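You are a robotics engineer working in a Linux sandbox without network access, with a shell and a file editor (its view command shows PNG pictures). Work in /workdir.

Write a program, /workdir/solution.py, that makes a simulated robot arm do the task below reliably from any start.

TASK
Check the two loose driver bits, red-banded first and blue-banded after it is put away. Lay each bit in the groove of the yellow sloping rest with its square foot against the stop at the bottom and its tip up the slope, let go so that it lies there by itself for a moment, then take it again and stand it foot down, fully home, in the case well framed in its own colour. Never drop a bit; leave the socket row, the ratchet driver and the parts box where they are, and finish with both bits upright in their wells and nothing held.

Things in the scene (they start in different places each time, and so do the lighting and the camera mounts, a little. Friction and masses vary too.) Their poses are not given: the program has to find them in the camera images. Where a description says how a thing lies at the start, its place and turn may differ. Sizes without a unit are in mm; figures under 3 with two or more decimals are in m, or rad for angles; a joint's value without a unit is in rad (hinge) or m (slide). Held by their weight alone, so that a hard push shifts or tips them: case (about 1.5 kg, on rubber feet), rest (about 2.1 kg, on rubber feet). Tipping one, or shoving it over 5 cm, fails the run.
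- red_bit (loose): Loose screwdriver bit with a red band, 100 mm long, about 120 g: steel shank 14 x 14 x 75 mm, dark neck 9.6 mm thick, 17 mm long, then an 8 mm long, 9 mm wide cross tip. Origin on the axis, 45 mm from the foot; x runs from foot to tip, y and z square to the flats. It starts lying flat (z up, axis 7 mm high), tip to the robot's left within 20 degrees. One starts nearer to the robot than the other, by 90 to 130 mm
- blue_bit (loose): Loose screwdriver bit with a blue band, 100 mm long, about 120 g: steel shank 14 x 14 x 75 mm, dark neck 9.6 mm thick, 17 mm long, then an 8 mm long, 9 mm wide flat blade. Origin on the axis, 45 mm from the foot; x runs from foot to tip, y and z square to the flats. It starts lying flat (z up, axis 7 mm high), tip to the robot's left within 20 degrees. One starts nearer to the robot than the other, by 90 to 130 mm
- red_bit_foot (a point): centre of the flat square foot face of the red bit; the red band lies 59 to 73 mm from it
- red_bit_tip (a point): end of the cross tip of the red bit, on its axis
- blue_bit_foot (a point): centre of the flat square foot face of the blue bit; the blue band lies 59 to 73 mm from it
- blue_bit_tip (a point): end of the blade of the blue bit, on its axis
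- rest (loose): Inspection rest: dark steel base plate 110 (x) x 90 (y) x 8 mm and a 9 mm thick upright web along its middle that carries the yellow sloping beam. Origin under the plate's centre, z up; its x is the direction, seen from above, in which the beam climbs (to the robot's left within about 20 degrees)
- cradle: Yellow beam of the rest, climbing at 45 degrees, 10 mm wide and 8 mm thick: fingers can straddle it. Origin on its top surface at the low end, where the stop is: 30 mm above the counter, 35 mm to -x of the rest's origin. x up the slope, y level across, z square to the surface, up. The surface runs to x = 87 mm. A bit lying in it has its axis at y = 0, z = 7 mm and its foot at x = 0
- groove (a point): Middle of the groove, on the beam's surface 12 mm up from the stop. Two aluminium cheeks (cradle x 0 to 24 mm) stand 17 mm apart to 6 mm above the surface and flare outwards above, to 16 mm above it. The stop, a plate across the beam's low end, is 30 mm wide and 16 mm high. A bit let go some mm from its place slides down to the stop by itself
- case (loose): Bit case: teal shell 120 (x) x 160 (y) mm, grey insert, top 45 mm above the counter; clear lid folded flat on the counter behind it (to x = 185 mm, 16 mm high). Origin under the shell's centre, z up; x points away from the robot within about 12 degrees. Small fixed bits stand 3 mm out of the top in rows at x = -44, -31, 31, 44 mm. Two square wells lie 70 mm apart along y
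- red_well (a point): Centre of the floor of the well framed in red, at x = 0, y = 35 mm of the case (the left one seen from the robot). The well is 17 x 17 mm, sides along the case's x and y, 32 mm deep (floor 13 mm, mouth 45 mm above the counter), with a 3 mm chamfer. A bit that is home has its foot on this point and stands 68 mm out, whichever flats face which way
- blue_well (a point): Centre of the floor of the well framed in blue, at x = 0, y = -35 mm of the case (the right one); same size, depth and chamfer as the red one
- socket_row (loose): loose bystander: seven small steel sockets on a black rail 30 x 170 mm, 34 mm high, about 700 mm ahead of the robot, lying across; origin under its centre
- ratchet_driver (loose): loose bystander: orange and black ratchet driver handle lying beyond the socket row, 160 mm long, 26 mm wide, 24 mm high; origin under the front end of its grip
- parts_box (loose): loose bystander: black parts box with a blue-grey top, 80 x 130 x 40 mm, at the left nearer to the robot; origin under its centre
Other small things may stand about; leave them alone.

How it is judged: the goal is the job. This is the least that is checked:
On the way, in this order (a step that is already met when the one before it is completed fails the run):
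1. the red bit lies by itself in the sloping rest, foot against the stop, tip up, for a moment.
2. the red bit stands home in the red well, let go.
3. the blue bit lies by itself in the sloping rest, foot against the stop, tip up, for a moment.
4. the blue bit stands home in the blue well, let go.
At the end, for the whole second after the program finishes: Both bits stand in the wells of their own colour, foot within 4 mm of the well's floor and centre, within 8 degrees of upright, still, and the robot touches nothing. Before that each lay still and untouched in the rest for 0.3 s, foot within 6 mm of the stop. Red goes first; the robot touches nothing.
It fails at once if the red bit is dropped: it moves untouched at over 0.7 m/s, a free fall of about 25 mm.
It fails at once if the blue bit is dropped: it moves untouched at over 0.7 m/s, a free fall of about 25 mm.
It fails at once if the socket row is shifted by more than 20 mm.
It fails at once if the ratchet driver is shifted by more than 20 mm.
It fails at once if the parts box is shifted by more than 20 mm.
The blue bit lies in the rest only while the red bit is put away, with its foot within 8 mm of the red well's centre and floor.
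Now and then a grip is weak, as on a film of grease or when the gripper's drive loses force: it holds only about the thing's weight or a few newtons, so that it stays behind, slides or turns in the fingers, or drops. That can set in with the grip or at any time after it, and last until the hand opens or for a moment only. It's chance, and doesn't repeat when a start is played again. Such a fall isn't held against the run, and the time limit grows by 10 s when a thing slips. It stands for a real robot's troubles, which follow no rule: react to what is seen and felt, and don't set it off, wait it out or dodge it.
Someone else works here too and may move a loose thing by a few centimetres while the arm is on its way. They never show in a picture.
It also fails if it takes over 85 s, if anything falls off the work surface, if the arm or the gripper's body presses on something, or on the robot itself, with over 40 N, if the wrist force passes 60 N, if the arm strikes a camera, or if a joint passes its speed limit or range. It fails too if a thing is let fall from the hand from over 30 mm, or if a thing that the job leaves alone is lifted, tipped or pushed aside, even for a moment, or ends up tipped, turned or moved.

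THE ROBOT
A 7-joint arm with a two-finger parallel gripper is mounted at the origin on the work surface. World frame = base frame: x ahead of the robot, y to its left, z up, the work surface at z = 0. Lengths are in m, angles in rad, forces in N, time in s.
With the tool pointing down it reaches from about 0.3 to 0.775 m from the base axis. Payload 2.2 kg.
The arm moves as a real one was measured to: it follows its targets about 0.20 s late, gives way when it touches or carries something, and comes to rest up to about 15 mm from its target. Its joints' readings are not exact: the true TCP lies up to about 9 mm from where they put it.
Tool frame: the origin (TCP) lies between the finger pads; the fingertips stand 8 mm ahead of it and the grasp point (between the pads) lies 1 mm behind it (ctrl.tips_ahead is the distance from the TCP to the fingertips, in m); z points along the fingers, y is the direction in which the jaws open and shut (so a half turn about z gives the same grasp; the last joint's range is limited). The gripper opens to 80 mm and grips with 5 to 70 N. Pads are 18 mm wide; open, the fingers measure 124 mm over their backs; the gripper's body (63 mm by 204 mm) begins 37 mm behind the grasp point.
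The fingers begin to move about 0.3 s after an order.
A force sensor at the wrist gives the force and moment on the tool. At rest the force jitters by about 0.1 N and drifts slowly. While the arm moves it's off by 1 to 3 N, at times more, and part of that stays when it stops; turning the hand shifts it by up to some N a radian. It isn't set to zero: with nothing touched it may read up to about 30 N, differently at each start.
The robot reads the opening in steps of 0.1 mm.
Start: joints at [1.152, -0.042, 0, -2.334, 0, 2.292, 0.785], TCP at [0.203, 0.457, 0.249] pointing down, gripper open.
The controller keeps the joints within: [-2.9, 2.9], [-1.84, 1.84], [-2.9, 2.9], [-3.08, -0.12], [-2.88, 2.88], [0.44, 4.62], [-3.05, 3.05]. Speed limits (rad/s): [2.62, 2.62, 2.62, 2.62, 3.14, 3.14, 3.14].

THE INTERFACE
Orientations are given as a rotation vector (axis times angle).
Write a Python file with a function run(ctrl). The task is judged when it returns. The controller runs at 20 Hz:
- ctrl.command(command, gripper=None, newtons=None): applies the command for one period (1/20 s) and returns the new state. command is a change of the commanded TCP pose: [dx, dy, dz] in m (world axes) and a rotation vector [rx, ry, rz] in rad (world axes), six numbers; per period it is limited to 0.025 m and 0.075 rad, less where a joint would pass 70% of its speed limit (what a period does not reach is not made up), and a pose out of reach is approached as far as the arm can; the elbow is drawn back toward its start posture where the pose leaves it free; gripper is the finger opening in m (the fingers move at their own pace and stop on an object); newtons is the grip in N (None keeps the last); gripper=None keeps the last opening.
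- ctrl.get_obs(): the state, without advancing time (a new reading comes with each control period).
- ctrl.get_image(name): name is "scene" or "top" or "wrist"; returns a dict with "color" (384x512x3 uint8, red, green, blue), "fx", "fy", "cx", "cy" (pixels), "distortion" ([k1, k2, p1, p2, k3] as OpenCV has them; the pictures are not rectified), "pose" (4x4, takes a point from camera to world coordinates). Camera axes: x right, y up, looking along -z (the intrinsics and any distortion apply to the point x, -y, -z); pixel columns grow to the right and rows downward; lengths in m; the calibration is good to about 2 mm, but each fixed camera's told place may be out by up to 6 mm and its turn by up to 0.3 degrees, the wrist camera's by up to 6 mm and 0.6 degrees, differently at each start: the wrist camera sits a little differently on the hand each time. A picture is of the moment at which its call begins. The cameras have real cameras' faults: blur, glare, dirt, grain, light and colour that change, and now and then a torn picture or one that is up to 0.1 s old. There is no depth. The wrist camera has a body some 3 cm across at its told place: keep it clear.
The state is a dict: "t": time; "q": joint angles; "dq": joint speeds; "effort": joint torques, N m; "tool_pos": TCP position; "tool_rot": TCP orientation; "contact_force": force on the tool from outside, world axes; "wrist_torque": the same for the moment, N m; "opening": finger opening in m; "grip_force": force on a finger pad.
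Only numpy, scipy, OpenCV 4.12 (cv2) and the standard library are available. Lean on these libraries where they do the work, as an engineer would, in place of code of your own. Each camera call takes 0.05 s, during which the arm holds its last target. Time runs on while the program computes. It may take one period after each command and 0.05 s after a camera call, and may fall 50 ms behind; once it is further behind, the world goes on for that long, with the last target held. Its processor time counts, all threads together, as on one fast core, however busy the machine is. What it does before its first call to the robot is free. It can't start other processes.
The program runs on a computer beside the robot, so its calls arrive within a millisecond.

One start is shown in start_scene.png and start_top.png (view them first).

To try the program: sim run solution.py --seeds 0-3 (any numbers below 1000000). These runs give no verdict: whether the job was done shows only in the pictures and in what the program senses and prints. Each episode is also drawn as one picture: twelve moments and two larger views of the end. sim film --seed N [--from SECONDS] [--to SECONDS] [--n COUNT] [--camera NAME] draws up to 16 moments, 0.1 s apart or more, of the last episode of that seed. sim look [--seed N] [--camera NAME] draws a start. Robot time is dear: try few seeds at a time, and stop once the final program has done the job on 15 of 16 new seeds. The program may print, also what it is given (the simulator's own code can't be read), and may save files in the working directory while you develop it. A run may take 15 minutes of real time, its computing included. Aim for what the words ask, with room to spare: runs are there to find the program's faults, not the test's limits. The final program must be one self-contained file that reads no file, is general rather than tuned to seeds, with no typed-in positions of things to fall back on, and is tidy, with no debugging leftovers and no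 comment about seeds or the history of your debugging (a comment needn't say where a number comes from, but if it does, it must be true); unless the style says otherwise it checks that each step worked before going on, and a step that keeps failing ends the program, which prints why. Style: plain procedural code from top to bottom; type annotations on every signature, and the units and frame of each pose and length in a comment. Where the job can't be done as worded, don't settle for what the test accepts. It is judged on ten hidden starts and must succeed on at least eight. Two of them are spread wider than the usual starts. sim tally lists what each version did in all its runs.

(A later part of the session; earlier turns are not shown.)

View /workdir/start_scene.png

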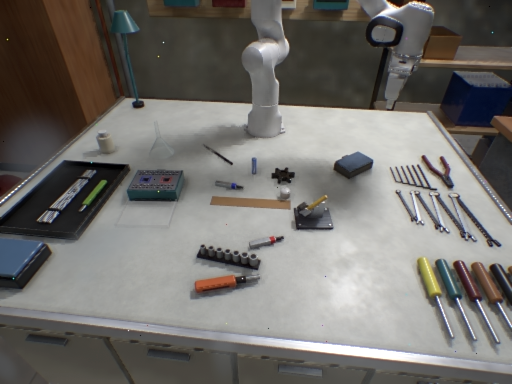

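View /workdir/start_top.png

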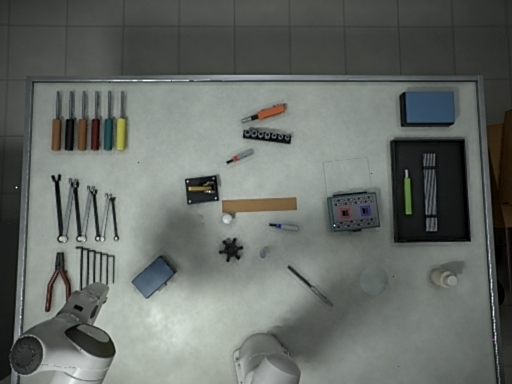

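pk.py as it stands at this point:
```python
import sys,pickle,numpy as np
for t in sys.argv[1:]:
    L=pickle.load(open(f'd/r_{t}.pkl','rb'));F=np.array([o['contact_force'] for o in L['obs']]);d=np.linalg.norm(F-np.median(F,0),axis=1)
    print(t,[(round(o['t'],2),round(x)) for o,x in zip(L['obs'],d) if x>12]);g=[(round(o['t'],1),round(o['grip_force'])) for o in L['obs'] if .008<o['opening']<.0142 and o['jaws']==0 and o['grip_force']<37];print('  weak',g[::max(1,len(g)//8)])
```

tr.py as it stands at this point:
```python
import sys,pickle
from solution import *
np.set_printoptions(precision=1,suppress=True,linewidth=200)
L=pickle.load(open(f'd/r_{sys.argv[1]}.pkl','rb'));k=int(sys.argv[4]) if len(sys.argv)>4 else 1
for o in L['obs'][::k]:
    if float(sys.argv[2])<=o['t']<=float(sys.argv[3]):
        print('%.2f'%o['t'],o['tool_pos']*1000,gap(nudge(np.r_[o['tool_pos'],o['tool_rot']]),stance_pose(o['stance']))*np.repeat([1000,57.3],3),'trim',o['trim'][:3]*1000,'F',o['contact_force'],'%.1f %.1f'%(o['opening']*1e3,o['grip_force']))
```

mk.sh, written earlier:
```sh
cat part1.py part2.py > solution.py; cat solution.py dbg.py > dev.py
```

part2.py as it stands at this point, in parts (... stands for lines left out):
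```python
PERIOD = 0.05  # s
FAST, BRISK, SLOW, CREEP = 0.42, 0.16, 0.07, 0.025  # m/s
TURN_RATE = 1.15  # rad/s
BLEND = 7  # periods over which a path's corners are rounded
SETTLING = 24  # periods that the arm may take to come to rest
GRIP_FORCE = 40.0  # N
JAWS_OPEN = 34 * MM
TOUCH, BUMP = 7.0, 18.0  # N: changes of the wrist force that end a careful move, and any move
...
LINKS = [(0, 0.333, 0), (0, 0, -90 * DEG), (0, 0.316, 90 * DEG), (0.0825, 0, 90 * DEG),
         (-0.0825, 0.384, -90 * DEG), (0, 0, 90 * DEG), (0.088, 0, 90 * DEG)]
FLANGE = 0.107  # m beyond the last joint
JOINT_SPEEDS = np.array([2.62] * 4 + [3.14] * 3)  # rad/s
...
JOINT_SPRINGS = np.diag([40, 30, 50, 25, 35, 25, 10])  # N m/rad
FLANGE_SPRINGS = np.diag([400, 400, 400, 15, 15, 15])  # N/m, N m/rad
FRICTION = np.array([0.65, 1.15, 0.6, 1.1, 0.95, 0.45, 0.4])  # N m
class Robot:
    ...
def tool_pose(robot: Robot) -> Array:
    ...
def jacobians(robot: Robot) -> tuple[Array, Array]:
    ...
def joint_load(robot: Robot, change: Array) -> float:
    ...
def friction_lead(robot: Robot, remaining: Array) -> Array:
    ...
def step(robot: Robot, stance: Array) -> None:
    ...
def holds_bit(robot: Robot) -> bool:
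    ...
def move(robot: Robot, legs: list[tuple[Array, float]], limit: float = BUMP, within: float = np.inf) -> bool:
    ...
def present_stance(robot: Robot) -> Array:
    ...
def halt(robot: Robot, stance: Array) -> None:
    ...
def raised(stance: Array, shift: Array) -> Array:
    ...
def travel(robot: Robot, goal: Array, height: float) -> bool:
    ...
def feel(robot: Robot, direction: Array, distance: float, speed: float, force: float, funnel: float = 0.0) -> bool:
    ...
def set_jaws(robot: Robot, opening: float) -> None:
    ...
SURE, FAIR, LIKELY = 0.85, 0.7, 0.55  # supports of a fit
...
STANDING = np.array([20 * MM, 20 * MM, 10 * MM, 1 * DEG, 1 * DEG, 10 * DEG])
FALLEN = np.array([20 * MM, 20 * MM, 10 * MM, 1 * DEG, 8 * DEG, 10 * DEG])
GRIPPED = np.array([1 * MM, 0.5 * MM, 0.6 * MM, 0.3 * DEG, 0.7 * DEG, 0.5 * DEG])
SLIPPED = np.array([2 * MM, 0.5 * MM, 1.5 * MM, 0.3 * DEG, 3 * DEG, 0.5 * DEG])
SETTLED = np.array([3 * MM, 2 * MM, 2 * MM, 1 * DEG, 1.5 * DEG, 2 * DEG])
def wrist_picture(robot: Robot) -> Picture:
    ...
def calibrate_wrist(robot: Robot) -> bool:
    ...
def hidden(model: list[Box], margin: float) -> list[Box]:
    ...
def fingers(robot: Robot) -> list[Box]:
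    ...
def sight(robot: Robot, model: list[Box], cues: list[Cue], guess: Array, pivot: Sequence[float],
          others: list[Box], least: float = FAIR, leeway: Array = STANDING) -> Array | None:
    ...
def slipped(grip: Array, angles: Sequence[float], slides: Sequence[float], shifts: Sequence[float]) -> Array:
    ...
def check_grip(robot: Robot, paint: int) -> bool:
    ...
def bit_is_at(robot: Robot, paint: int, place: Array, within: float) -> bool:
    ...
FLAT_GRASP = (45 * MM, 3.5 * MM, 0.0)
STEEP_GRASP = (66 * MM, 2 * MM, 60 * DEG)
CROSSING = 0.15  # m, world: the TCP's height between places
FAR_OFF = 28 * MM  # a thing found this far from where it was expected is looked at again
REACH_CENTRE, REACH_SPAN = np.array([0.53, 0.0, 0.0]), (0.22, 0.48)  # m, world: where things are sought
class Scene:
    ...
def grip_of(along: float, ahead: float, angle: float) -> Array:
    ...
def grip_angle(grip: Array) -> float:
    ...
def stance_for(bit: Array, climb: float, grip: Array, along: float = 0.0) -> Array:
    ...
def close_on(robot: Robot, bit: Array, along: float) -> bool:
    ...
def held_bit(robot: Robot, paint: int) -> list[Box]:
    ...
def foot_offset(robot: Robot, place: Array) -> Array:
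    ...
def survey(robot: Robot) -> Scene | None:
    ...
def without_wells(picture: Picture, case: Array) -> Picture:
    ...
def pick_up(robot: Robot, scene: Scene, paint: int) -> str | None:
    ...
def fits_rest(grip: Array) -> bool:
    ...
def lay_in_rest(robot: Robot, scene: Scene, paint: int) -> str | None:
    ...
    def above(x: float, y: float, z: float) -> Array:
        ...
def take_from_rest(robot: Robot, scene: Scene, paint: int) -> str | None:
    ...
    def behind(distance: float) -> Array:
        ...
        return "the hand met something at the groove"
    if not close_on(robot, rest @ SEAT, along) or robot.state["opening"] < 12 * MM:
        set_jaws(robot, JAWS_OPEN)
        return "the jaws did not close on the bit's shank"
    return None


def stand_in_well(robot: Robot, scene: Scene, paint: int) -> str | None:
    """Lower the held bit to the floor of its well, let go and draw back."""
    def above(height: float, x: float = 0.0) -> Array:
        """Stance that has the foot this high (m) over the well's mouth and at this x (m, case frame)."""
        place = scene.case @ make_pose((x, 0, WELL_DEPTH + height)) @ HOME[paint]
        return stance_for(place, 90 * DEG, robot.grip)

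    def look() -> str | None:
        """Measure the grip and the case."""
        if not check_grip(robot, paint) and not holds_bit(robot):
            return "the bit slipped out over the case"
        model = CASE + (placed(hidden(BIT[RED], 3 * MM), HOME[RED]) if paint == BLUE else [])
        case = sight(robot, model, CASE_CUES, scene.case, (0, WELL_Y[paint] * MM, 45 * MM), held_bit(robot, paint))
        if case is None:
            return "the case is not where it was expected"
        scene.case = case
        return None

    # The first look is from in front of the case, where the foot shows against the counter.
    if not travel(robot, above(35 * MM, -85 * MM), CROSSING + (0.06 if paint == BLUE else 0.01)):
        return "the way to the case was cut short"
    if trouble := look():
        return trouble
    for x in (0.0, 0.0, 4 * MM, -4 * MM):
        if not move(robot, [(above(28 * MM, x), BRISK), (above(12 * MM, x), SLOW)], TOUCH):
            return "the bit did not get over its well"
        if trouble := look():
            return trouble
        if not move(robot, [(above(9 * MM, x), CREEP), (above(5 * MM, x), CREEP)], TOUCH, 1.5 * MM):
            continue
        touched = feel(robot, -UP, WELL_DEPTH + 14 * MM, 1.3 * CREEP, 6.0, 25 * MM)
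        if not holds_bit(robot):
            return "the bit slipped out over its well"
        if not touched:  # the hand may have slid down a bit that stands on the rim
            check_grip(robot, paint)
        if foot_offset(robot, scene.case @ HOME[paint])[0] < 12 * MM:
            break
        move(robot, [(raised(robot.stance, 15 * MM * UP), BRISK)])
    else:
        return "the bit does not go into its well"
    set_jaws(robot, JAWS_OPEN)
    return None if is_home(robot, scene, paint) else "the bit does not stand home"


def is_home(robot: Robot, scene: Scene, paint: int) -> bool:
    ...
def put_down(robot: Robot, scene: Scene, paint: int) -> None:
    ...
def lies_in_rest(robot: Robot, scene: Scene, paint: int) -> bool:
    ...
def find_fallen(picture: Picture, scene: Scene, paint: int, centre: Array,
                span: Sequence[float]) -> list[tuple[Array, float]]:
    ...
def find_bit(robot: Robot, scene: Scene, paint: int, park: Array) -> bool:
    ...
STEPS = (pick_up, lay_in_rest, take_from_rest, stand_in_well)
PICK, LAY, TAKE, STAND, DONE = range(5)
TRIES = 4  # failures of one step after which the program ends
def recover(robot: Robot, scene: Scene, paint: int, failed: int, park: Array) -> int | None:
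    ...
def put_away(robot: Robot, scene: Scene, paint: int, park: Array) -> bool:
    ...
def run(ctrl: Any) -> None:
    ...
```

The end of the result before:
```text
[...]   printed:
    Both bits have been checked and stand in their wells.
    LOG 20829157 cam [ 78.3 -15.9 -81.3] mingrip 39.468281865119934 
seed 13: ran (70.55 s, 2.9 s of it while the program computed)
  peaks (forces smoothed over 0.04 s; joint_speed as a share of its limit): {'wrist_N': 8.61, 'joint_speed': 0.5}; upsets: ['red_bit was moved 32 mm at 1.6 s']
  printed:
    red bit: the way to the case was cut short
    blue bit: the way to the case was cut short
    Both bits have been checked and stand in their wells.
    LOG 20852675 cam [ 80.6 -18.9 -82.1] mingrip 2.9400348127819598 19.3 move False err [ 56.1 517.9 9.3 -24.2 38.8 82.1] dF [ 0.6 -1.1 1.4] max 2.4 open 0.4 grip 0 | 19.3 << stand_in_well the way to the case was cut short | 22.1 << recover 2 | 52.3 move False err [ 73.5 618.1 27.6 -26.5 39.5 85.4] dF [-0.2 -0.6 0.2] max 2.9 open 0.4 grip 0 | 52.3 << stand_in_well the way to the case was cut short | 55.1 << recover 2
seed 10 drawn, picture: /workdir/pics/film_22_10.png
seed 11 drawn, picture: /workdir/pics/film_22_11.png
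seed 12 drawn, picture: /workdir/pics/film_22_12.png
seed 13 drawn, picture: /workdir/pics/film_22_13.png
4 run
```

```bash
cd /workdir && cat d/r_20829157.txt; python3 pk.py 20833069 20815835 20829157 20852675; python3 tr.py 20833069 16.3 18.5
```

View /workdir/pics/film_22_13.png

```text
  0.0   calib True [ 78.3 -15.9 -81.3]
  0.0    search [478.2 178.3   0. ] 80 0.71
  0.0    search [ 609.3 -288.9    0. ] -9 0.60
  0.0    search [ 517.1 -214.2    7. ] 86 0.79
  0.0    search [462.9 -26.5   7. ] 87 0.76
  0.0 >> pick_up 0
  3.7   move True err [-0.8 -0.2 -1.1 -0.2  0.3 -0.1] dF [ 0.1 -0.4  0.4] max 4.1 open 34.0 grip 0
  3.7    search [ 524.1 -227.3    7. ] 85 0.85
  3.7    fit#0 10 q=0.70 [ 526.9 -182.4    6.2] d [ 0.9 -3.1 -5.7  0.1 -0.1 -1.4]
  3.7    fit#1 10 q=0.70 [ 526.9 -182.5    6.1] d [ 0.1 -2.8 -4.5  0.1 -0.1 -1.9]
  3.7    fit#2 10 q=0.70 [ 526.9 -182.4    6.2] d [ 0.1 -3.4 -5.7  0.1 -0.1 -1.5]
  4.0    search [ 524.5 -228.4    7. ] 85 0.84
  4.0    fit#3 10 q=0.73 [ 527.  -182.7    5.8] d [ 1.  -3.4 -6.  -0.  -0.3 -1.1]
  4.0    fit#4 10 q=0.73 [ 527.  -182.7    5.8] d [ 0.9 -3.2 -6.  -0.  -0.3 -0.6]
  4.0    fit#5 10 q=0.73 [ 527.  -182.7    5.8] d [ 0.1 -3.5 -6.  -0.  -0.3 -1.5]
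  5.5   move True err [ 1.3  1.5  1.   0.2 -0.1 -0.1] dF [ 0.2 -0.3 -0.3] max 1.8 open 34.0 grip 0
  5.8   feel True went 0.8 of 10.0 aside [-0.5 -1.5  0. ] dF [-2.6  0.2  5.6] max 6.2 z 12.5
  6.4   jaws 13.8 grip 40
  6.4 << pick_up True
  6.4 >> lay_in_rest 0
  8.6   move True err [ 0.8 -2.7 -1.4 -0.5  0.1  0.1] dF [-0.6  0.5 -1.2] max 4.7 open 13.8 grip 40
  8.6    fit#6 10 q=0.57 [440.3 145.2 110. ] d [ 0.3  0.9  0.5 -0.1  0.2 -0.2]
  8.6    fit#7 10 q=0.89 [439.9 144.6 109.7] d [-0.1  0.3  0.2  1.2 -0.1  0.1]
  8.6   grip True [-45.4   0.    1.9  -0.2] -> [-42.1  -0.1   2.9   1. ]
  8.7    search [479.9 170.    0. ] 82 0.64
  8.7    fit#8 19 q=0.99 [480.7 168.2  38.8] d [-0.  -0.1 -1.2 -0.6  0.6 -1.1]
 10.1   move True err [-0.3 -0.7 -1.5 -0.   0.1  0.2] dF [ 0.1 -0.2  0. ] max 1.7 open 13.8 grip 40
 10.8   feel True went 13.0 of 24.0 aside [0.4 1.1 1.1] dF [-3.4 -4.6  7.3] max 9.3 z 74.0
 11.2   move True err [ 0.5  0.3 -0.5 -0.  -0.1  0. ] dF [ 1.6  2.9 -5.1] max 6.4 open 13.8 grip 40
 11.8   feel True went 8.5 of 18.0 aside [-0.  -0.1  0.1] dF [1.3 3.4 1.3] max 3.9 z 68.5
 12.5   jaws 33.9 grip 0
 12.5 >> bit_is_at 0
 12.5    fit#9 10 q=0.75 [483.  176.6  84.9] d [0.1 0.1 1.  1.1 0.5 0.7]
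 12.5 << bit_is_at True
 12.5 << lay_in_rest True
 12.5 >> take_from_rest 0
 14.8   move True err [ 1.7 -0.2 -0.9  0.2 -0.2 -0.4] dF [-0.3 -0.3  0.1] max 2.9 open 34.0 grip 0
 14.8    search [488.6 179.2  -1.2] 83 0.65
 14.8    fit#10 29 q=0.99 [485.8 175.2  64.4] d [-1.1  0.7  0.9 -0.1 -1.3 -0.4]
 16.6   move True err [-0.8 -0.7 -1.  -0.1  0.3 -0.1] dF [0.2 0.1 0. ] max 1.3 open 34.0 grip 0
 17.2   jaws 13.8 grip 40
 17.2 << take_from_rest True
 17.2 >> stand_in_well 0
 20.2   move True err [ 0.1 -0.7 -0.1  0.2 -0.1  0. ] dF [ 0.7  0.3 -0.1] max 4.6 open 13.8 grip 40
 20.2    fit#11 10 q=0.98 [ 530.6 -242.2  146.5] d [-0.1  0.  -0.1  0.   0.3 -0. ]
 20.2    fit#12 10 q=1.00 [ 530.7 -242.2  146.2] d [ 0.1  0.  -0.3  0.1  0.5 -0. ]
 20.2   grip True [-32.4   0.   58.3  60.2] -> [-32.8   0.   58.1  59.9]
 20.3    search [ 615.4 -305.2    0. ] -9 0.75
 20.3    fit#13 7 q=0.95 [ 619.1 -267.7   52.5] d [ 1.  -0.6 -2.6 -0.6 -0.9 -0.9]
 22.8   move True err [ 0.6 -0.6 -0.2 -0.2 -0.1  0.5] dF [-0.7 -0.5 -0.3] max 1.9 open 13.8 grip 40
 22.8    fit#14 10 q=0.88 [ 619.6 -268.1  131. ] d [ 0.   0.1 -0.   0.1  0.1 -0. ]
 22.8    fit#15 10 q=0.88 [ 619.6 -268.1  131. ] d [ 0.   0.1 -0.1  0.1  0.1 -0. ]
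 22.8   grip True [-32.8   0.   58.1  59.9] -> [-32.8  -0.1  58.1  59.8]
 22.9    search [ 615.3 -300.4    7.8] -10 0.74
 22.9    fit#16 7 q=0.96 [ 621.3 -266.    52.5] d [-0.   0.8 -0.4 -0.7 -0.7  0.1]
 24.1   move True err [ 0.1 -0.3  0.   0.2  0.1 -0.4] dF [-0.1  0.1 -0.7] max 1.5 open 13.8 grip 40
 25.2   feel True went 6.5 of 46.0 aside [ 1.1 -0.6  0. ] dF [-3.2  1.2 12.8] max 13.2 z 117.8
 26.3   move True err [-0.5 -0.5 -1.3  0.2  0.  -0.4] dF [  2.9  -1.9 -12.3] max 13.5 open 13.8 grip 40
 27.4   move True err [-1.7  0.4 -2.2  0.1  0.4  0.2] dF [0.1 0.3 0.1] max 1.1 open 13.8 grip 40
 27.4    fit#17 10 q=0.90 [ 619.5 -265.4  128.9] d [ 0.   0.1 -0.   0.1  0.2 -0. ]
 27.4    fit#18 10 q=0.93 [ 619.6 -265.4  128.7] d [ 0.1  0.1 -0.3  0.1  0.4 -0. ]
 27.4   grip True [-32.8  -0.1  58.1  59.8] -> [-33.1  -0.2  58.   59.6]
 27.5    search [ 616.3 -299.1    7.8] -11 0.73
 27.5    fit#19 7 q=0.97 [ 622.2 -264.6   52.8] d [-0.7  0.4 -0.  -0.4 -0.7  0.1]
 28.7   move True err [-0.8  0.6 -0.9  0.1  0.2 -0.1] dF [0.3 0.2 0.3] max 0.8 open 13.8 grip 40
 30.1   feel True went 37.1 of 46.0 aside [ 1.2 -0.7  0. ] dF [-3.8  2.5  6.2] max 7.7 z 86.6
 30.8   jaws 33.9 grip 0
 30.8 >> is_home 0
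 32.2   move True err [ 0.5  0.6  0.5  0.1 -0.1 -0.1] dF [ 0.5 -0.4  0.3] max 3.1 open 34.0 grip 0
 32.2 >> bit_is_at 0
 32.2    fit#20 10 q=0.95 [ 622.4 -265.5   87.4] d [ 0.6 -1.1  0.6  0.1 -0.2  0. ]
 32.2 << bit_is_at True
 32.2 << is_home True
 32.2 << stand_in_well True
 32.2 >> pick_up 1
 35.5   move True err [ 0.2  0.8 -0.7  0.3  0.2 -0. ] dF [-0.2  0.1 -0.2] max 3.1 open 34.0 grip 0
 35.5    search [473.  -34.4   7. ] 90 0.84
 35.5    fit#21 9 q=0.74 [475.1   9.6   3.6] d [ 0.5 -2.1 -3.4 -0.  -0.6 -0.8]
 35.5    fit#22 9 q=0.74 [474.4  12.    8.9] d [ 0.1 -1.9 -3.  -0.5 -0.7 -0.8]
 35.5    fit#23 9 q=0.74 [474.4  12.    8.9] d [ 0.7 -1.3 -3.1 -0.5 -0.7 -0. ]
 37.4   move True err [ 0.7  0.5  0.4 -0.1  0.  -0.1] dF [ 0.2 -0.7  0.2] max 1.9 open 34.0 grip 0
 37.9   feel True went 4.1 of 10.0 aside [-0.1 -1.   0. ] dF [-2.7 -0.5  5.6] max 6.2 z 11.8
 38.5   jaws 13.6 grip 40
 38.5 << pick_up True
 38.5 >> lay_in_rest 1
 40.8   move True err [ 0.9 -1.7  0.1 -0.4 -0.2  0.2] dF [ 0.5 -0.3 -2.5] max 6.1 open 13.6 grip 40
 40.8    fit#24 9 q=0.74 [446.5 145.1 115.1] d [ 0.5  1.7  0.7 -0.   0.2 -0.1]
 40.8    fit#25 9 q=0.79 [446.1 144.  113.9] d [ 0.1  0.6 -0.6  0.8 -0.1 -0. ]
 40.8   grip True [-45.3   0.    2.3  -0.4] -> [-43.5   0.    3.1  -0.5]
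 40.9    search [480.3 168.1   4.4] 82 0.64
 40.9    fit#26 19 q=0.99 [480.1 167.6  39.9] d [ 1.1  1.6 -3.1 -0.4  0.4  0.2]
 42.4   move True err [ 0.8 -0.5  0.2  0.  -0.1  0.2] dF [-0.  -0.1  0.9] max 2.2 open 13.6 grip 40
 43.2   feel True went 15.3 of 24.0 aside [-0.9  0.7  0.5] dF [-1.6 -1.9  4.6] max 5.2 z 76.4
 43.6   move True err [ 1.1 -1.3 -0.8 -0.1 -0.1 -0.3] dF [ 2.3  1.5 -5.2] max 5.9 open 13.6 grip 40
 44.1   feel True went 9.1 of 18.0 aside [-0.8 -0.1  0.3] dF [1.7 2.8 4.4] max 5.5 z 69.8
 44.8   jaws 33.9 grip 0
 44.8 >> bit_is_at 1
 44.8    fit#27 9 q=0.82 [482.2 176.7  83.1] d [-0.1  2.  -0.1  1.5  0.1  0.7]
 44.8 << bit_is_at True
 44.8 << lay_in_rest True
 44.8 >> take_from_rest 1
 47.1   move True err [ 1.1 -0.4 -0.5  0.4 -0.1 -0.4] dF [-0.3 -0.3  0.4] max 3.1 open 34.0 grip 0
 47.1    search [488.7 180.5  -0.1] 83 0.64
 47.1    fit#28 28 q=0.99 [485.9 175.1  64.4] d [-0.4  0.1 -0.3 -0.1 -1.3 -0.2]
 48.5   move True err [-0.9 -0.9 -0.7  0.   0.2 -0.2] dF [ 0.1 -0.4 -0. ] max 1.4 open 34.0 grip 0
 49.1   jaws 13.8 grip 40
 49.1 << take_from_rest True
 49.1 >> stand_in_well 1
 52.1   move True err [ 0.5  1.4  1.4  0.  -0.2  0.1] dF [ 0.5  1.  -2.5] max 4.9 open 13.8 grip 40
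 52.1    fit#29 9 q=1.00 [ 527.1 -318.3  155.2] d [-0.  -0.  -0.  -0.1 -0.3 -0. ]
 52.1    fit#30 9 q=1.00 [ 527.1 -318.3  155.1] d [-0.  -0.  -0.2 -0.1 -0.3 -0. ]
 52.1   grip True [-32.3   0.   58.4  60.2] -> [-32.1   0.   58.6  60.5]
 52.2    search [ 612.3 -302.8    8. ] -9 0.80
 52.2    fit#31 17 q=1.00 [ 607.5 -337.3   51.9] d [-0.  -0.8 -1.1 -0.7 -0.2 -0.2]
 54.6   move True err [ 1.2  0.2  0.2  0.  -0.3  0.4] dF [-0.1 -0.7 -0.1] max 1.8 open 13.8 grip 40
 54.6    fit#32 9 q=0.88 [ 608.7 -336.8  130.8] d [ 0.1  0.1 -0.1  0.  -0.1 -0. ]
 54.6    fit#33 9 q=0.88 [ 608.7 -336.8  130.7] d [ 0.1  0.1 -0.2 -0.  -0.1 -0. ]
 54.6   grip True [-32.1   0.   58.6  60.5] -> [-32.   -0.1  58.8  60.5]
 54.7    search [ 616.  -301.     6.5] -10 0.75
 54.7    fit#34 17 q=0.99 [ 609.7 -335.9   52.5] d [-0.5  0.4  0.9 -0.4 -0.4  0.2]
 56.0   move True err [ 0.3 -0.   0.1  0.   0.  -0.2] dF [ 0.4  0.6 -0. ] max 1.7 open 13.8 grip 40
 56.8   feel True went 6.7 of 46.0 aside [ 0.9 -1.6  0. ] dF [-3.   1.9 12.4] max 12.9 z 117.8
 57.8   move True err [-0.4 -1.3  0.5  0.  -0.1 -0.2] dF [  3.2  -1.9 -11.8] max 13.0 open 13.8 grip 40
 58.7   move True err [-1.8  0.8 -2.   0.3  0.3  0. ] dF [-0.4  0.3 -0.9] max 1.1 open 13.8 grip 40
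 58.7    fit#35 9 q=0.88 [ 607.8 -334.9  129.3] d [-0.   0.1 -0.   0.  -0.  -0. ]
 58.7    fit#36 9 q=0.91 [ 608.  -334.9  129.1] d [ 0.1  0.1 -0.2  0.   0.  -0. ]
 58.7   grip True [-32.   -0.1  58.8  60.5] -> [-32.   -0.2  58.8  60.6]
 58.8    search [ 616.1 -300.7    7.3] -9 0.75
 58.8    fit#37 17 q=1.00 [ 610.4 -335.2   52.6] d [-0.5  0.   0.3 -0.5 -0.6  0.1]
 60.0   move True err [-0.7  0.7 -1.   0.2  0.2 -0.2] dF [-0.1  0.2  0.5] max 1.0 open 13.8 grip 40
 61.5   feel True went 37.0 of 46.0 aside [ 1.2 -1.   0. ] dF [-2.7  1.6  6.6] max 7.3 z 86.5
 62.2   jaws 33.9 grip 0
 62.2 >> is_home 1
 63.6   move True err [-0.1  0.2  0.6  0.1  0.  -0.2] dF [ 0.4 -0.3  0. ] max 2.0 open 34.0 grip 0
 63.6 >> bit_is_at 1
 63.6    fit#38 9 q=0.82 [ 610.6 -335.7   87.2] d [ 0.5 -0.8  0.6  1.2  0.5  0.1]
 63.6 << bit_is_at True
 63.6 << is_home True
 63.6 << stand_in_well True
20833069 [(5.0, 16), (38.73, 23)]
  weak [(17.1, 30), (17.1, 6), (17.2, 4), (17.2, 4), (17.3, 4), (17.3, 4), (17.4, 4), (17.4, 3), (24.4, 30), (24.4, 17), (24.5, 16), (24.5, 16), (24.6, 16), (24.6, 16)]
20815835 [(5.03, 12)]
  weak []
20829157 [(25.23, 12), (56.86, 12)]
  weak []
20852675 [(7.38, 21)]
  weak [(18.5, 17), (18.6, 3), (18.7, 3), (18.8, 3), (51.5, 13), (51.6, 6), (51.7, 6), (51.8, 6)]
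16.32 [ 627.9 -167.4   88.7] [-1.2 -0.4 -0.8  0.   0.3 -0. ] trim [-0.1 -1.6  2.4] F [ 3.2 17.   9.6] 34.0 0.0
16.37 [ 628.1 -167.4   88.9] [-1.  -0.4 -0.6  0.   0.3 -0. ] trim [-0.  -1.6  2.5] F [ 3.4 16.6 10. ] 34.0 0.0
16.42 [ 628.2 -167.4   89. ] [-0.9 -0.4 -0.6  0.   0.3 -0. ] trim [ 0.  -1.6  2.6] F [ 3.3 16.9  9.9] 34.0 0.0
16.47 [ 628.2 -167.4   89. ] [-0.9 -0.4 -0.6  0.   0.3 -0. ] trim [ 0.1 -1.5  2.7] F [ 3.4 16.7  9.8] 34.0 0.0
16.52 [ 628.2 -167.4   89. ] [-0.9 -0.4 -0.5  0.   0.3 -0. ] trim [ 0.1 -1.5  2.7] F [ 3.4 16.7 10. ] 34.0 0.0
16.57 [ 628.3 -167.4   89. ] [-0.9 -0.4 -0.5  0.   0.3 -0. ] trim [ 0.2 -1.5  2.8] F [ 3.3 17.1  9.8] 34.0 0.0
16.62 [ 628.3 -167.4   89. ] [-0.8 -0.4 -0.5  0.   0.3 -0. ] trim [ 0.2 -1.4  2.8] F [ 3.2 16.7  9.9] 34.0 0.0
16.67 [ 628.3 -167.4   89. ] [-0.8 -0.4 -0.5  0.   0.3 -0. ] trim [ 0.3 -1.4  2.9] F [ 3.4 16.8  9.9] 31.9 0.0
16.72 [ 628.3 -167.4   89. ] [-0.8 -0.4 -0.5  0.   0.2 -0. ] trim [ 0.3 -1.4  2.9] F [ 3.1 16.8 10. ] 27.8 0.0
16.77 [ 628.4 -167.4   89. ] [-0.8 -0.4 -0.5  0.   0.2 -0. ] trim [ 0.3 -1.4  2.9] F [ 3.1 16.9 10. ] 23.2 0.0
16.82 [ 628.4 -167.4   89. ] [-0.7 -0.4 -0.5  0.   0.2 -0. ] trim [ 0.4 -1.3  3. ] F [ 3.3 16.9  9.9] 18.2 0.0
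16.87 [ 628.4 -167.4   89. ] [-0.7 -0.4 -0.5  0.   0.2  0. ] trim [ 0.4 -1.3  3. ] F [ 3.4 17.2 10. ] 13.8 40.0
16.92 [ 628.4 -167.4   89. ] [-0.7 -0.4 -0.5  0.   0.2  0. ] trim [ 0.4 -1.3  3. ] F [ 3.2 16.9  9.6] 13.6 40.0
16.97 [ 628.4 -167.4   89. ] [-0.7 -0.4 -0.5  0.   0.2  0. ] trim [ 0.5 -1.3  3. ] F [ 3.1 16.8  9.7] 13.6 40.0
17.02 [ 628.4 -167.4   89. ] [-0.7 -0.4 -1.6  0.   0.2  0. ] trim [ 0.5 -1.3  3.1] F [ 3.2 17.   9.9] 13.6 40.0
17.07 [ 628.4 -167.4   89. ] [-0.7 -0.4 -3.9  0.   0.2  0. ] trim [ 0.5 -1.2  3.1] F [ 3.6 16.6  9.7] 13.8 30.0
17.12 [ 628.5 -167.4   89.1] [-0.6 -0.4 -7.2  0.   0.2  0. ] trim [ 0.6 -1.2  3.1] F [ 3.  16.7  9.3] 13.9 5.8
17.17 [ 628.6 -167.4   89.5] [ -0.5  -0.4 -11.4   0.    0.2   0. ] trim [ 0.6 -1.2  3.2] F [ 2.  17.   9.7] 13.9 3.8
17.22 [ 629.  -167.4   90.5] [  0.2  -1.6 -16.8  -0.1   0.1   0.2] trim [ 0.6 -1.2  3.3] F [ 2.7 17.4  9.3] 14.0 3.6
17.27 [ 629.3 -167.5   92.4] [  1.4  -4.7 -23.7  -0.4   0.1   0.5] trim [ 0.6 -1.2  3.4] F [ 2.1 17.6  9.3] 13.9 3.6
17.32 [ 629.5 -167.7   95.5] [  3.1 -10.2 -30.7  -0.8   0.2   1.2] trim [ 0.6 -1.1  3.6] F [ 1.8 16.6  8.3] 13.9 3.6
17.37 [ 629.7 -167.4  100.1] [  5.7 -18.1 -34.9  -1.5   0.4   2.2] trim [ 0.6 -1.1  3.7] F [ 2.2 16.5  9.3] 13.9 3.6
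17.42 [ 630.  -166.   106.5] [  9.2 -27.7 -36.3  -2.3   0.6   3.3] trim [ 0.6 -1.1  3.8] F [ 3.3 15.2 10.3] 12.4 3.0
17.47 [ 630.3 -162.7  114.6] [ 13.5 -38.4 -34.9  -3.1   0.8   4.5] trim [ 0.6 -1.   3.9] F [ 4.8 15.  10.2] 4.5 0.0
17.52 [ 630.2 -156.8  123.8] [ 13.4 -32.5 -25.7  -2.6   0.5   3.5] trim [ 0.6 -1.   3.9] F [ 4.6 16.3  9.5] 1.6 0.0
17.57 [ 629.5 -148.2  133.2] [ 12.7 -23.9 -16.3  -1.8   0.2   2.2] trim [ 0.6 -1.   3.9] F [ 5.8 17.5  8.4] 0.5 0.0
17.62 [ 628.4 -139.   142. ] [ 11.6 -14.8  -7.5  -1.2  -0.1   1.4] trim [ 0.6 -1.   3.9] F [ 2.2 17.1  9.9] 0.4 0.0
17.67 [ 627.  -131.3  149. ] [10.2 -7.  -0.5 -0.8 -0.3  1. ] trim [ 0.6 -1.   3.9] F [ 1.7 17.4 10.2] 0.4 0.0
17.72 [ 625.4 -125.7  153.7] [ 8.6 -1.4  4.2 -0.6 -0.4  0.8] trim [ 0.6 -1.   3.9] F [ 2.  18.  10.7] 0.4 0.0
17.77 [ 623.7 -122.2  156.3] [ 6.9  2.   6.8 -0.5 -0.5  0.6] trim [ 0.6 -1.   3.9] F [ 3.  18.2 11. ] 0.4 0.0
17.82 [ 621.9 -120.9  157.1] [ 5.1  3.4  7.5 -0.4 -0.5  0.5] trim [ 0.6 -1.   3.9] F [ 3.6 17.9 11.3] 0.4 0.0
17.87 [ 620.1 -120.9  156.6] [ 3.4  3.4  7.  -0.4 -0.3  0.4] trim [ 0.6 -1.   3.9] F [ 2.6 17.6 10. ] 0.4 0.0
17.92 [ 618.7 -121.6  155.4] [ 1.9  2.6  5.9 -0.3 -0.2  0.3] trim [ 0.6 -1.   3.8] F [ 3.8 16.3  9.1] 0.4 0.0
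17.97 [ 617.5 -122.7  154.2] [ 0.7  1.6  4.6 -0.3 -0.1  0.2] trim [ 0.6 -1.1  3.8] F [ 3.2 16.5 10.5] 0.4 0.0
18.02 [ 616.8 -123.9  153. ] [-0.   0.4  3.5 -0.3  0.   0.1] trim [ 0.7 -1.1  3.7] F [ 3.1 16.9 10.1] 0.4 0.0
18.07 [ 616.5 -124.9  152.1] [-0.3 -0.6  2.6 -0.3  0.  -0. ] trim [ 0.8 -1.1  3.6] F [ 2.9 17.1 10. ] 0.4 0.0
18.12 [ 616.4 -125.6  151.3] [-0.4 -1.3  1.8 -0.3  0.1 -0.1] trim [ 0.8 -1.   3.6] F [ 2.8 16.6  9.6] 0.4 0.0
18.17 [ 616.3 -125.8  150.8] [-0.4 -1.6  1.2 -0.3  0.1 -0.1] trim [ 0.9 -0.9  3.5] F [ 2.9 16.3  9.4] 0.4 0.0
18.22 [ 616.3 -125.7  150.5] [-0.5 -1.5  0.9 -0.3  0.1 -0.1] trim [ 1.  -0.8  3.5] F [ 3.4 16.5  9.5] 2.6 0.0
18.27 [ 616.3 -125.5  150.4] [-0.4 -1.2  0.9 -0.3  0.1 -0.1] trim [ 1.  -0.7  3.5] F [ 3.3 16.8  9.9] 6.6 0.0
18.32 [ 616.4 -125.1  150.4] [-0.4 -0.9  0.9 -0.3  0.1 -0. ] trim [ 1.  -0.6  3.5] F [ 2.6 16.7  9.7] 11.3 0.0
18.37 [ 616.5 -124.8  150.4] [-0.3 -0.6  0.9 -0.2  0.1 -0. ] trim [ 1.1 -0.6  3.5] F [ 3.3 17.  10.2] 16.2 0.0
18.42 [ 616.5 -124.6  150.4] [-0.3 -0.4  0.8 -0.2  0.1  0. ] trim [ 1.1 -0.6  3.4] F [ 3.2 17.  10. ] 21.2 0.0
18.47 [ 616.5 -124.5  150.4] [-0.3 -0.3  0.8 -0.2  0.1  0. ] trim [ 1.1 -0.5  3.4] F [ 3. 17. 10.] 26.1 0.0
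```

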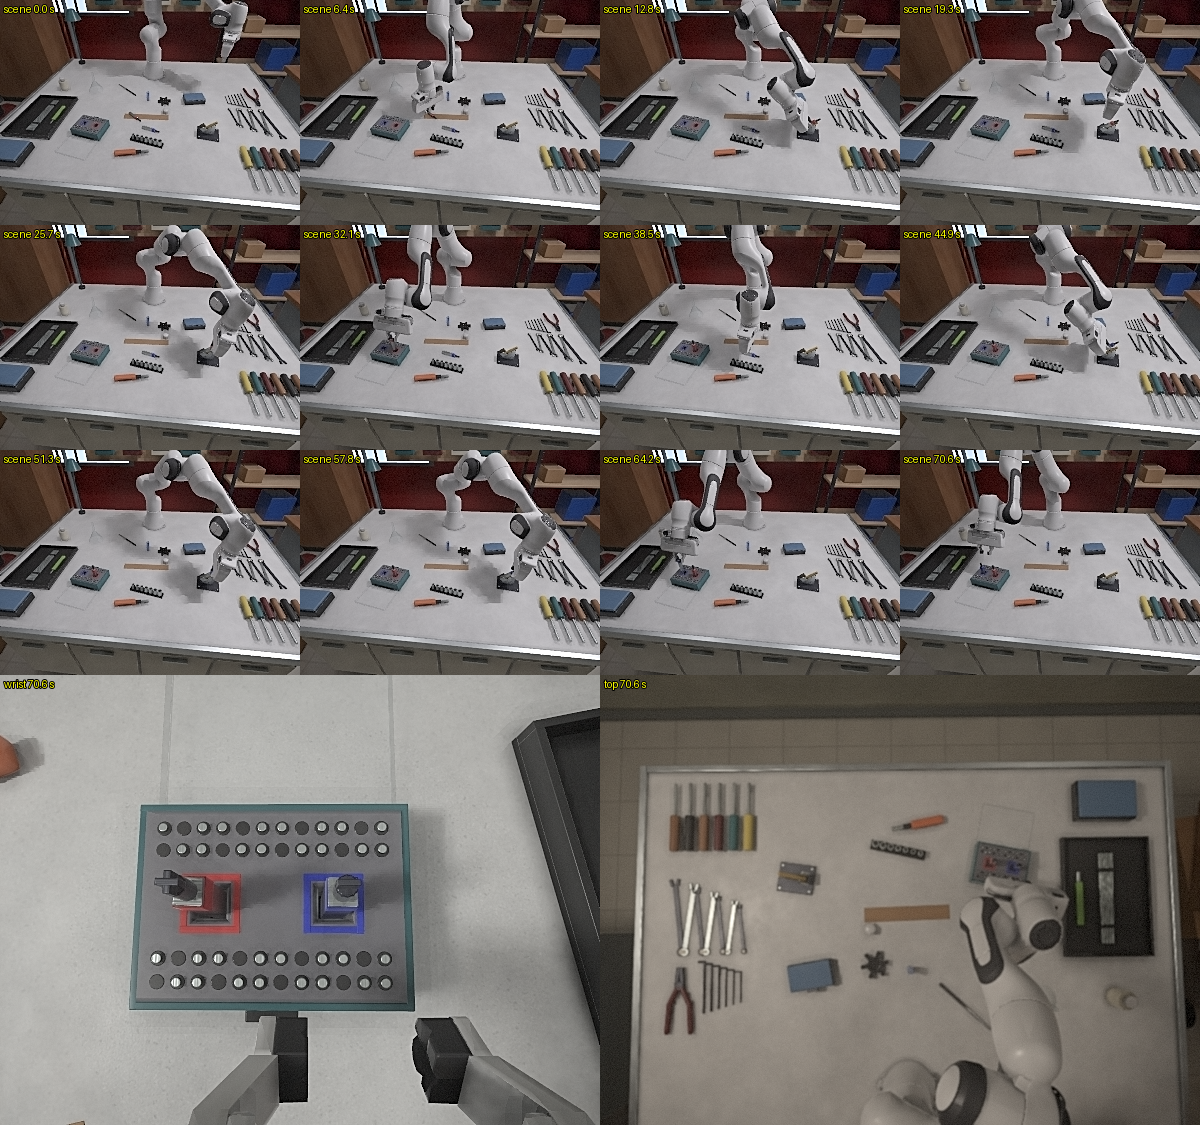

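```bash
cd /workdir && python3 - <<'E'
s=open('part2.py').read()
a=s.index('    for x in (0.0, 0.0, 4 * MM, -4 * MM):');b=s.index('        touched = feel(robot, -UP, WELL_DEPTH')
s=s[:a]+'''    if not move(robot, [(above(26 * MM), BRISK), (above(9 * MM), SLOW)], TOUCH):
        return "the bit did not get over its well"
    for x in (0.0, 0.0, 3 * MM, -3 * MM):
        # Play in the joints swallows part of a small correction, so it is looked at again.
        for _ in range(3):
            if trouble := look():
                return trouble
            miss = gap(stance_pose(above(7 * MM, x)), tool_pose(robot))
            if np.linalg.norm(miss[:2]) < 1.5 * MM and np.linalg.norm(miss[3:]) < 2 * DEG:
                break
            if not move(robot, [(above(7 * MM, x), CREEP)], TOUCH, 1.5 * MM):
                return "the bit did not get over its well"
'''+s[b:]
s=s.replace('WELL_DEPTH + 14 * MM, 1.3 * CREEP, 6.0, 25 * MM)','WELL_DEPTH + 17 * MM, 1.3 * CREEP, 6.0, 28 * MM)')
s=s.replace("        move(robot, [(raised(robot.stance, 15 * MM * UP), BRISK)])\n    else:","        move(robot, [(raised(robot.stance, (7 * MM + WELL_DEPTH - height) * UP), SLOW)])\n    else:")
s=s.replace("        if foot_offset(robot, scene.case @ HOME[paint])[0] < 12 * MM:\n","        height = foot_offset(robot, scene.case @ HOME[paint])[0]\n        if height < 8 * MM:\n")
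open('part2.py','w').write(s)
E
grep -n "def stand_in_well" -A52 part2.py
cat > inj.py <<'E'

# ---- injected drops
_INJ=INJECT;_cur=[None,0,0];_cmd=_C.command
def _mk(f,i):
    def g(robot,scene,paint):
        _cur[0],_cur[1]=(i,paint),robot.state['t'];return f(robot,scene,paint)
    return g
STEPS=tuple(_mk(f,i) for i,f in enumerate(STEPS))
def _command(s,c,j,n):
    t=_L['robot'].state['t']
    if _cur[0] in _INJ and t>_cur[1]+_INJ[_cur[0]]: del _INJ[_cur[0]];_cur[2]=t+.2;_ev('!! injected')
    return _cmd(s,c,.02 if t<_cur[2] else j,n)
_C.command=_command
E
sh mk.sh; (cat dev.py; sed 's/INJECT/{(1,0):1.2,(3,1):1.3}/' inj.py) > inj1.py; sim run inj1.py --seeds 12
```

```text
487:def stand_in_well(robot: Robot, scene: Scene, paint: int) -> str | None:
488-    """Lower the held bit to the floor of its well, let go and draw back."""
489-    def above(height: float, x: float = 0.0) -> Array:
490-        """Stance that has the foot this high (m) over the well's mouth and at this x (m, case frame)."""
491-        place = scene.case @ make_pose((x, 0, WELL_DEPTH + height)) @ HOME[paint]
492-        return stance_for(place, 90 * DEG, robot.grip)
493-
494-    def look() -> str | None:
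495-        """Measure the grip and the case."""
496-        if not check_grip(robot, paint) and not holds_bit(robot):
497-            return "the bit slipped out over the case"
498-        model = CASE + (placed(hidden(BIT[RED], 3 * MM), HOME[RED]) if paint == BLUE else [])
499-        case = sight(robot, model, CASE_CUES, scene.case, (0, WELL_Y[paint] * MM, 45 * MM), held_bit(robot, paint))
500-        if case is None:
501-            return "the case is not where it was expected"
502-        scene.case = case
503-        return None
504-
505-    # The first look is from in front of the case, where the foot shows against the counter.
506-    if not travel(robot, above(35 * MM, -85 * MM), CROSSING + (0.06 if paint == BLUE else 0.01)):
507-        return "the way to the case was cut short"
508-    if trouble := look():
509-        return trouble
510-    if not move(robot, [(above(26 * MM), BRISK), (above(9 * MM), SLOW)], TOUCH):
511-        return "the bit did not get over its well"
512-    for x in (0.0, 0.0, 3 * MM, -3 * MM):
513-        # Play in the joints swallows part of a small correction, so it is looked at again.
514-        for _ in range(3):
515-            if trouble := look():
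516-                return trouble
517-            miss = gap(stance_pose(above(7 * MM, x)), tool_pose(robot))
518-            if np.linalg.norm(miss[:2]) < 1.5 * MM and np.linalg.norm(miss[3:]) < 2 * DEG:
519-                break
520-            if not move(robot, [(above(7 * MM, x), CREEP)], TOUCH, 1.5 * MM):
521-                return "the bit did not get over its well"
522-        touched = feel(robot, -UP, WELL_DEPTH + 17 * MM, 1.3 * CREEP, 6.0, 28 * MM)
523-        if not holds_bit(robot):
524-            return "the bit slipped out over its well"
525-        if not touched:  # the hand may have slid down a bit that stands on the rim
526-            check_grip(robot, paint)
527-        height = foot_offset(robot, scene.case @ HOME[paint])[0]
528-        if height < 8 * MM:
529-            break
530-        move(robot, [(raised(robot.stance, (7 * MM + WELL_DEPTH - height) * UP), SLOW)])
531-    else:
532-        return "the bit does not go into its well"
533-    set_jaws(robot, JAWS_OPEN)
534-    return None if is_home(robot, scene, paint) else "the bit does not stand home"
535-
536-
537-def is_home(robot: Robot, scene: Scene, paint: int) -> bool:
538-    """Draw the open hand back to where it sees the side of a bit in its well, and look for one."""
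539-    view = stance_for(scene.case @ make_pose((-55 * MM, 0, 55 * MM)) @ HOME[paint], 90 * DEG, grip_of(*STEEP_GRASP))
seed 12: stopped at 85.00 s: out of time (85.0 s, 3.48 s of it while the program computed)
  peaks (forces smoothed over 0.04 s; joint_speed as a share of its limit): {'wrist_N': 24.44, 'joint_speed': 0.67}
  printed:
    red bit: the way to the rest was cut short
    blue bit: the way to the case was cut short
    blue bit: the hand met something above the bit
    blue bit: the hand met something above the bit
    blue bit: the hand met something above the bit
    LOG 21036645 cam [ 78.3 -15.9 -81.3] mingrip 0.0 7.9 move False err [-0.8 -1.6 -0.3 -0.6 0.1 0.4] dF [ 0.5 -0.2 -1. ] max 5.3 open 0.5 grip 0 | 7.9 << lay_in_rest the way to the rest was cut short | 10.8 << bit_is_at False | 10.8 << lies_in_rest False | 12.4 << recover 0 | 63.4 move False err [-9.5 93.5 57.9 -0.4 9. 17.8] dF [ 0.3 -0.2 0.4] max 4.4 open 1.5 grip 0 | 63.4 << stand_in_well the way to the case was cut short | 66.1 << recover 0 | 69.5 move False err [ 2.4 0.5 39.2 -0.5 -0.4 0.2] dF [-0.7 1.3 2.8] max 25.9 open 34.0 grip 0 | 69.5 << pick_up the hand met something above the bit | 73.1 << recover 0 | 75.5 move False err [10.3 -7.1 66.8 -1. -0.8 0.4] dF [-0.5 0.2 0.2] max 17.8 open 34.0 grip 0 | 75.5 << pick_up the hand met something above the bit | 79.0 << recover 0 | 81.3 move False err [10.8 -7. 67. -1. -0.7 0.4] dF [-1.2 0.1 0.7] max 12.6 open 34.0 grip 0 | 81.3 << pick_up the hand met something above the bit | 84.8 << recover 0
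seed 12 drawn, picture: /workdir/pics/film_23_12.png
1 run
```

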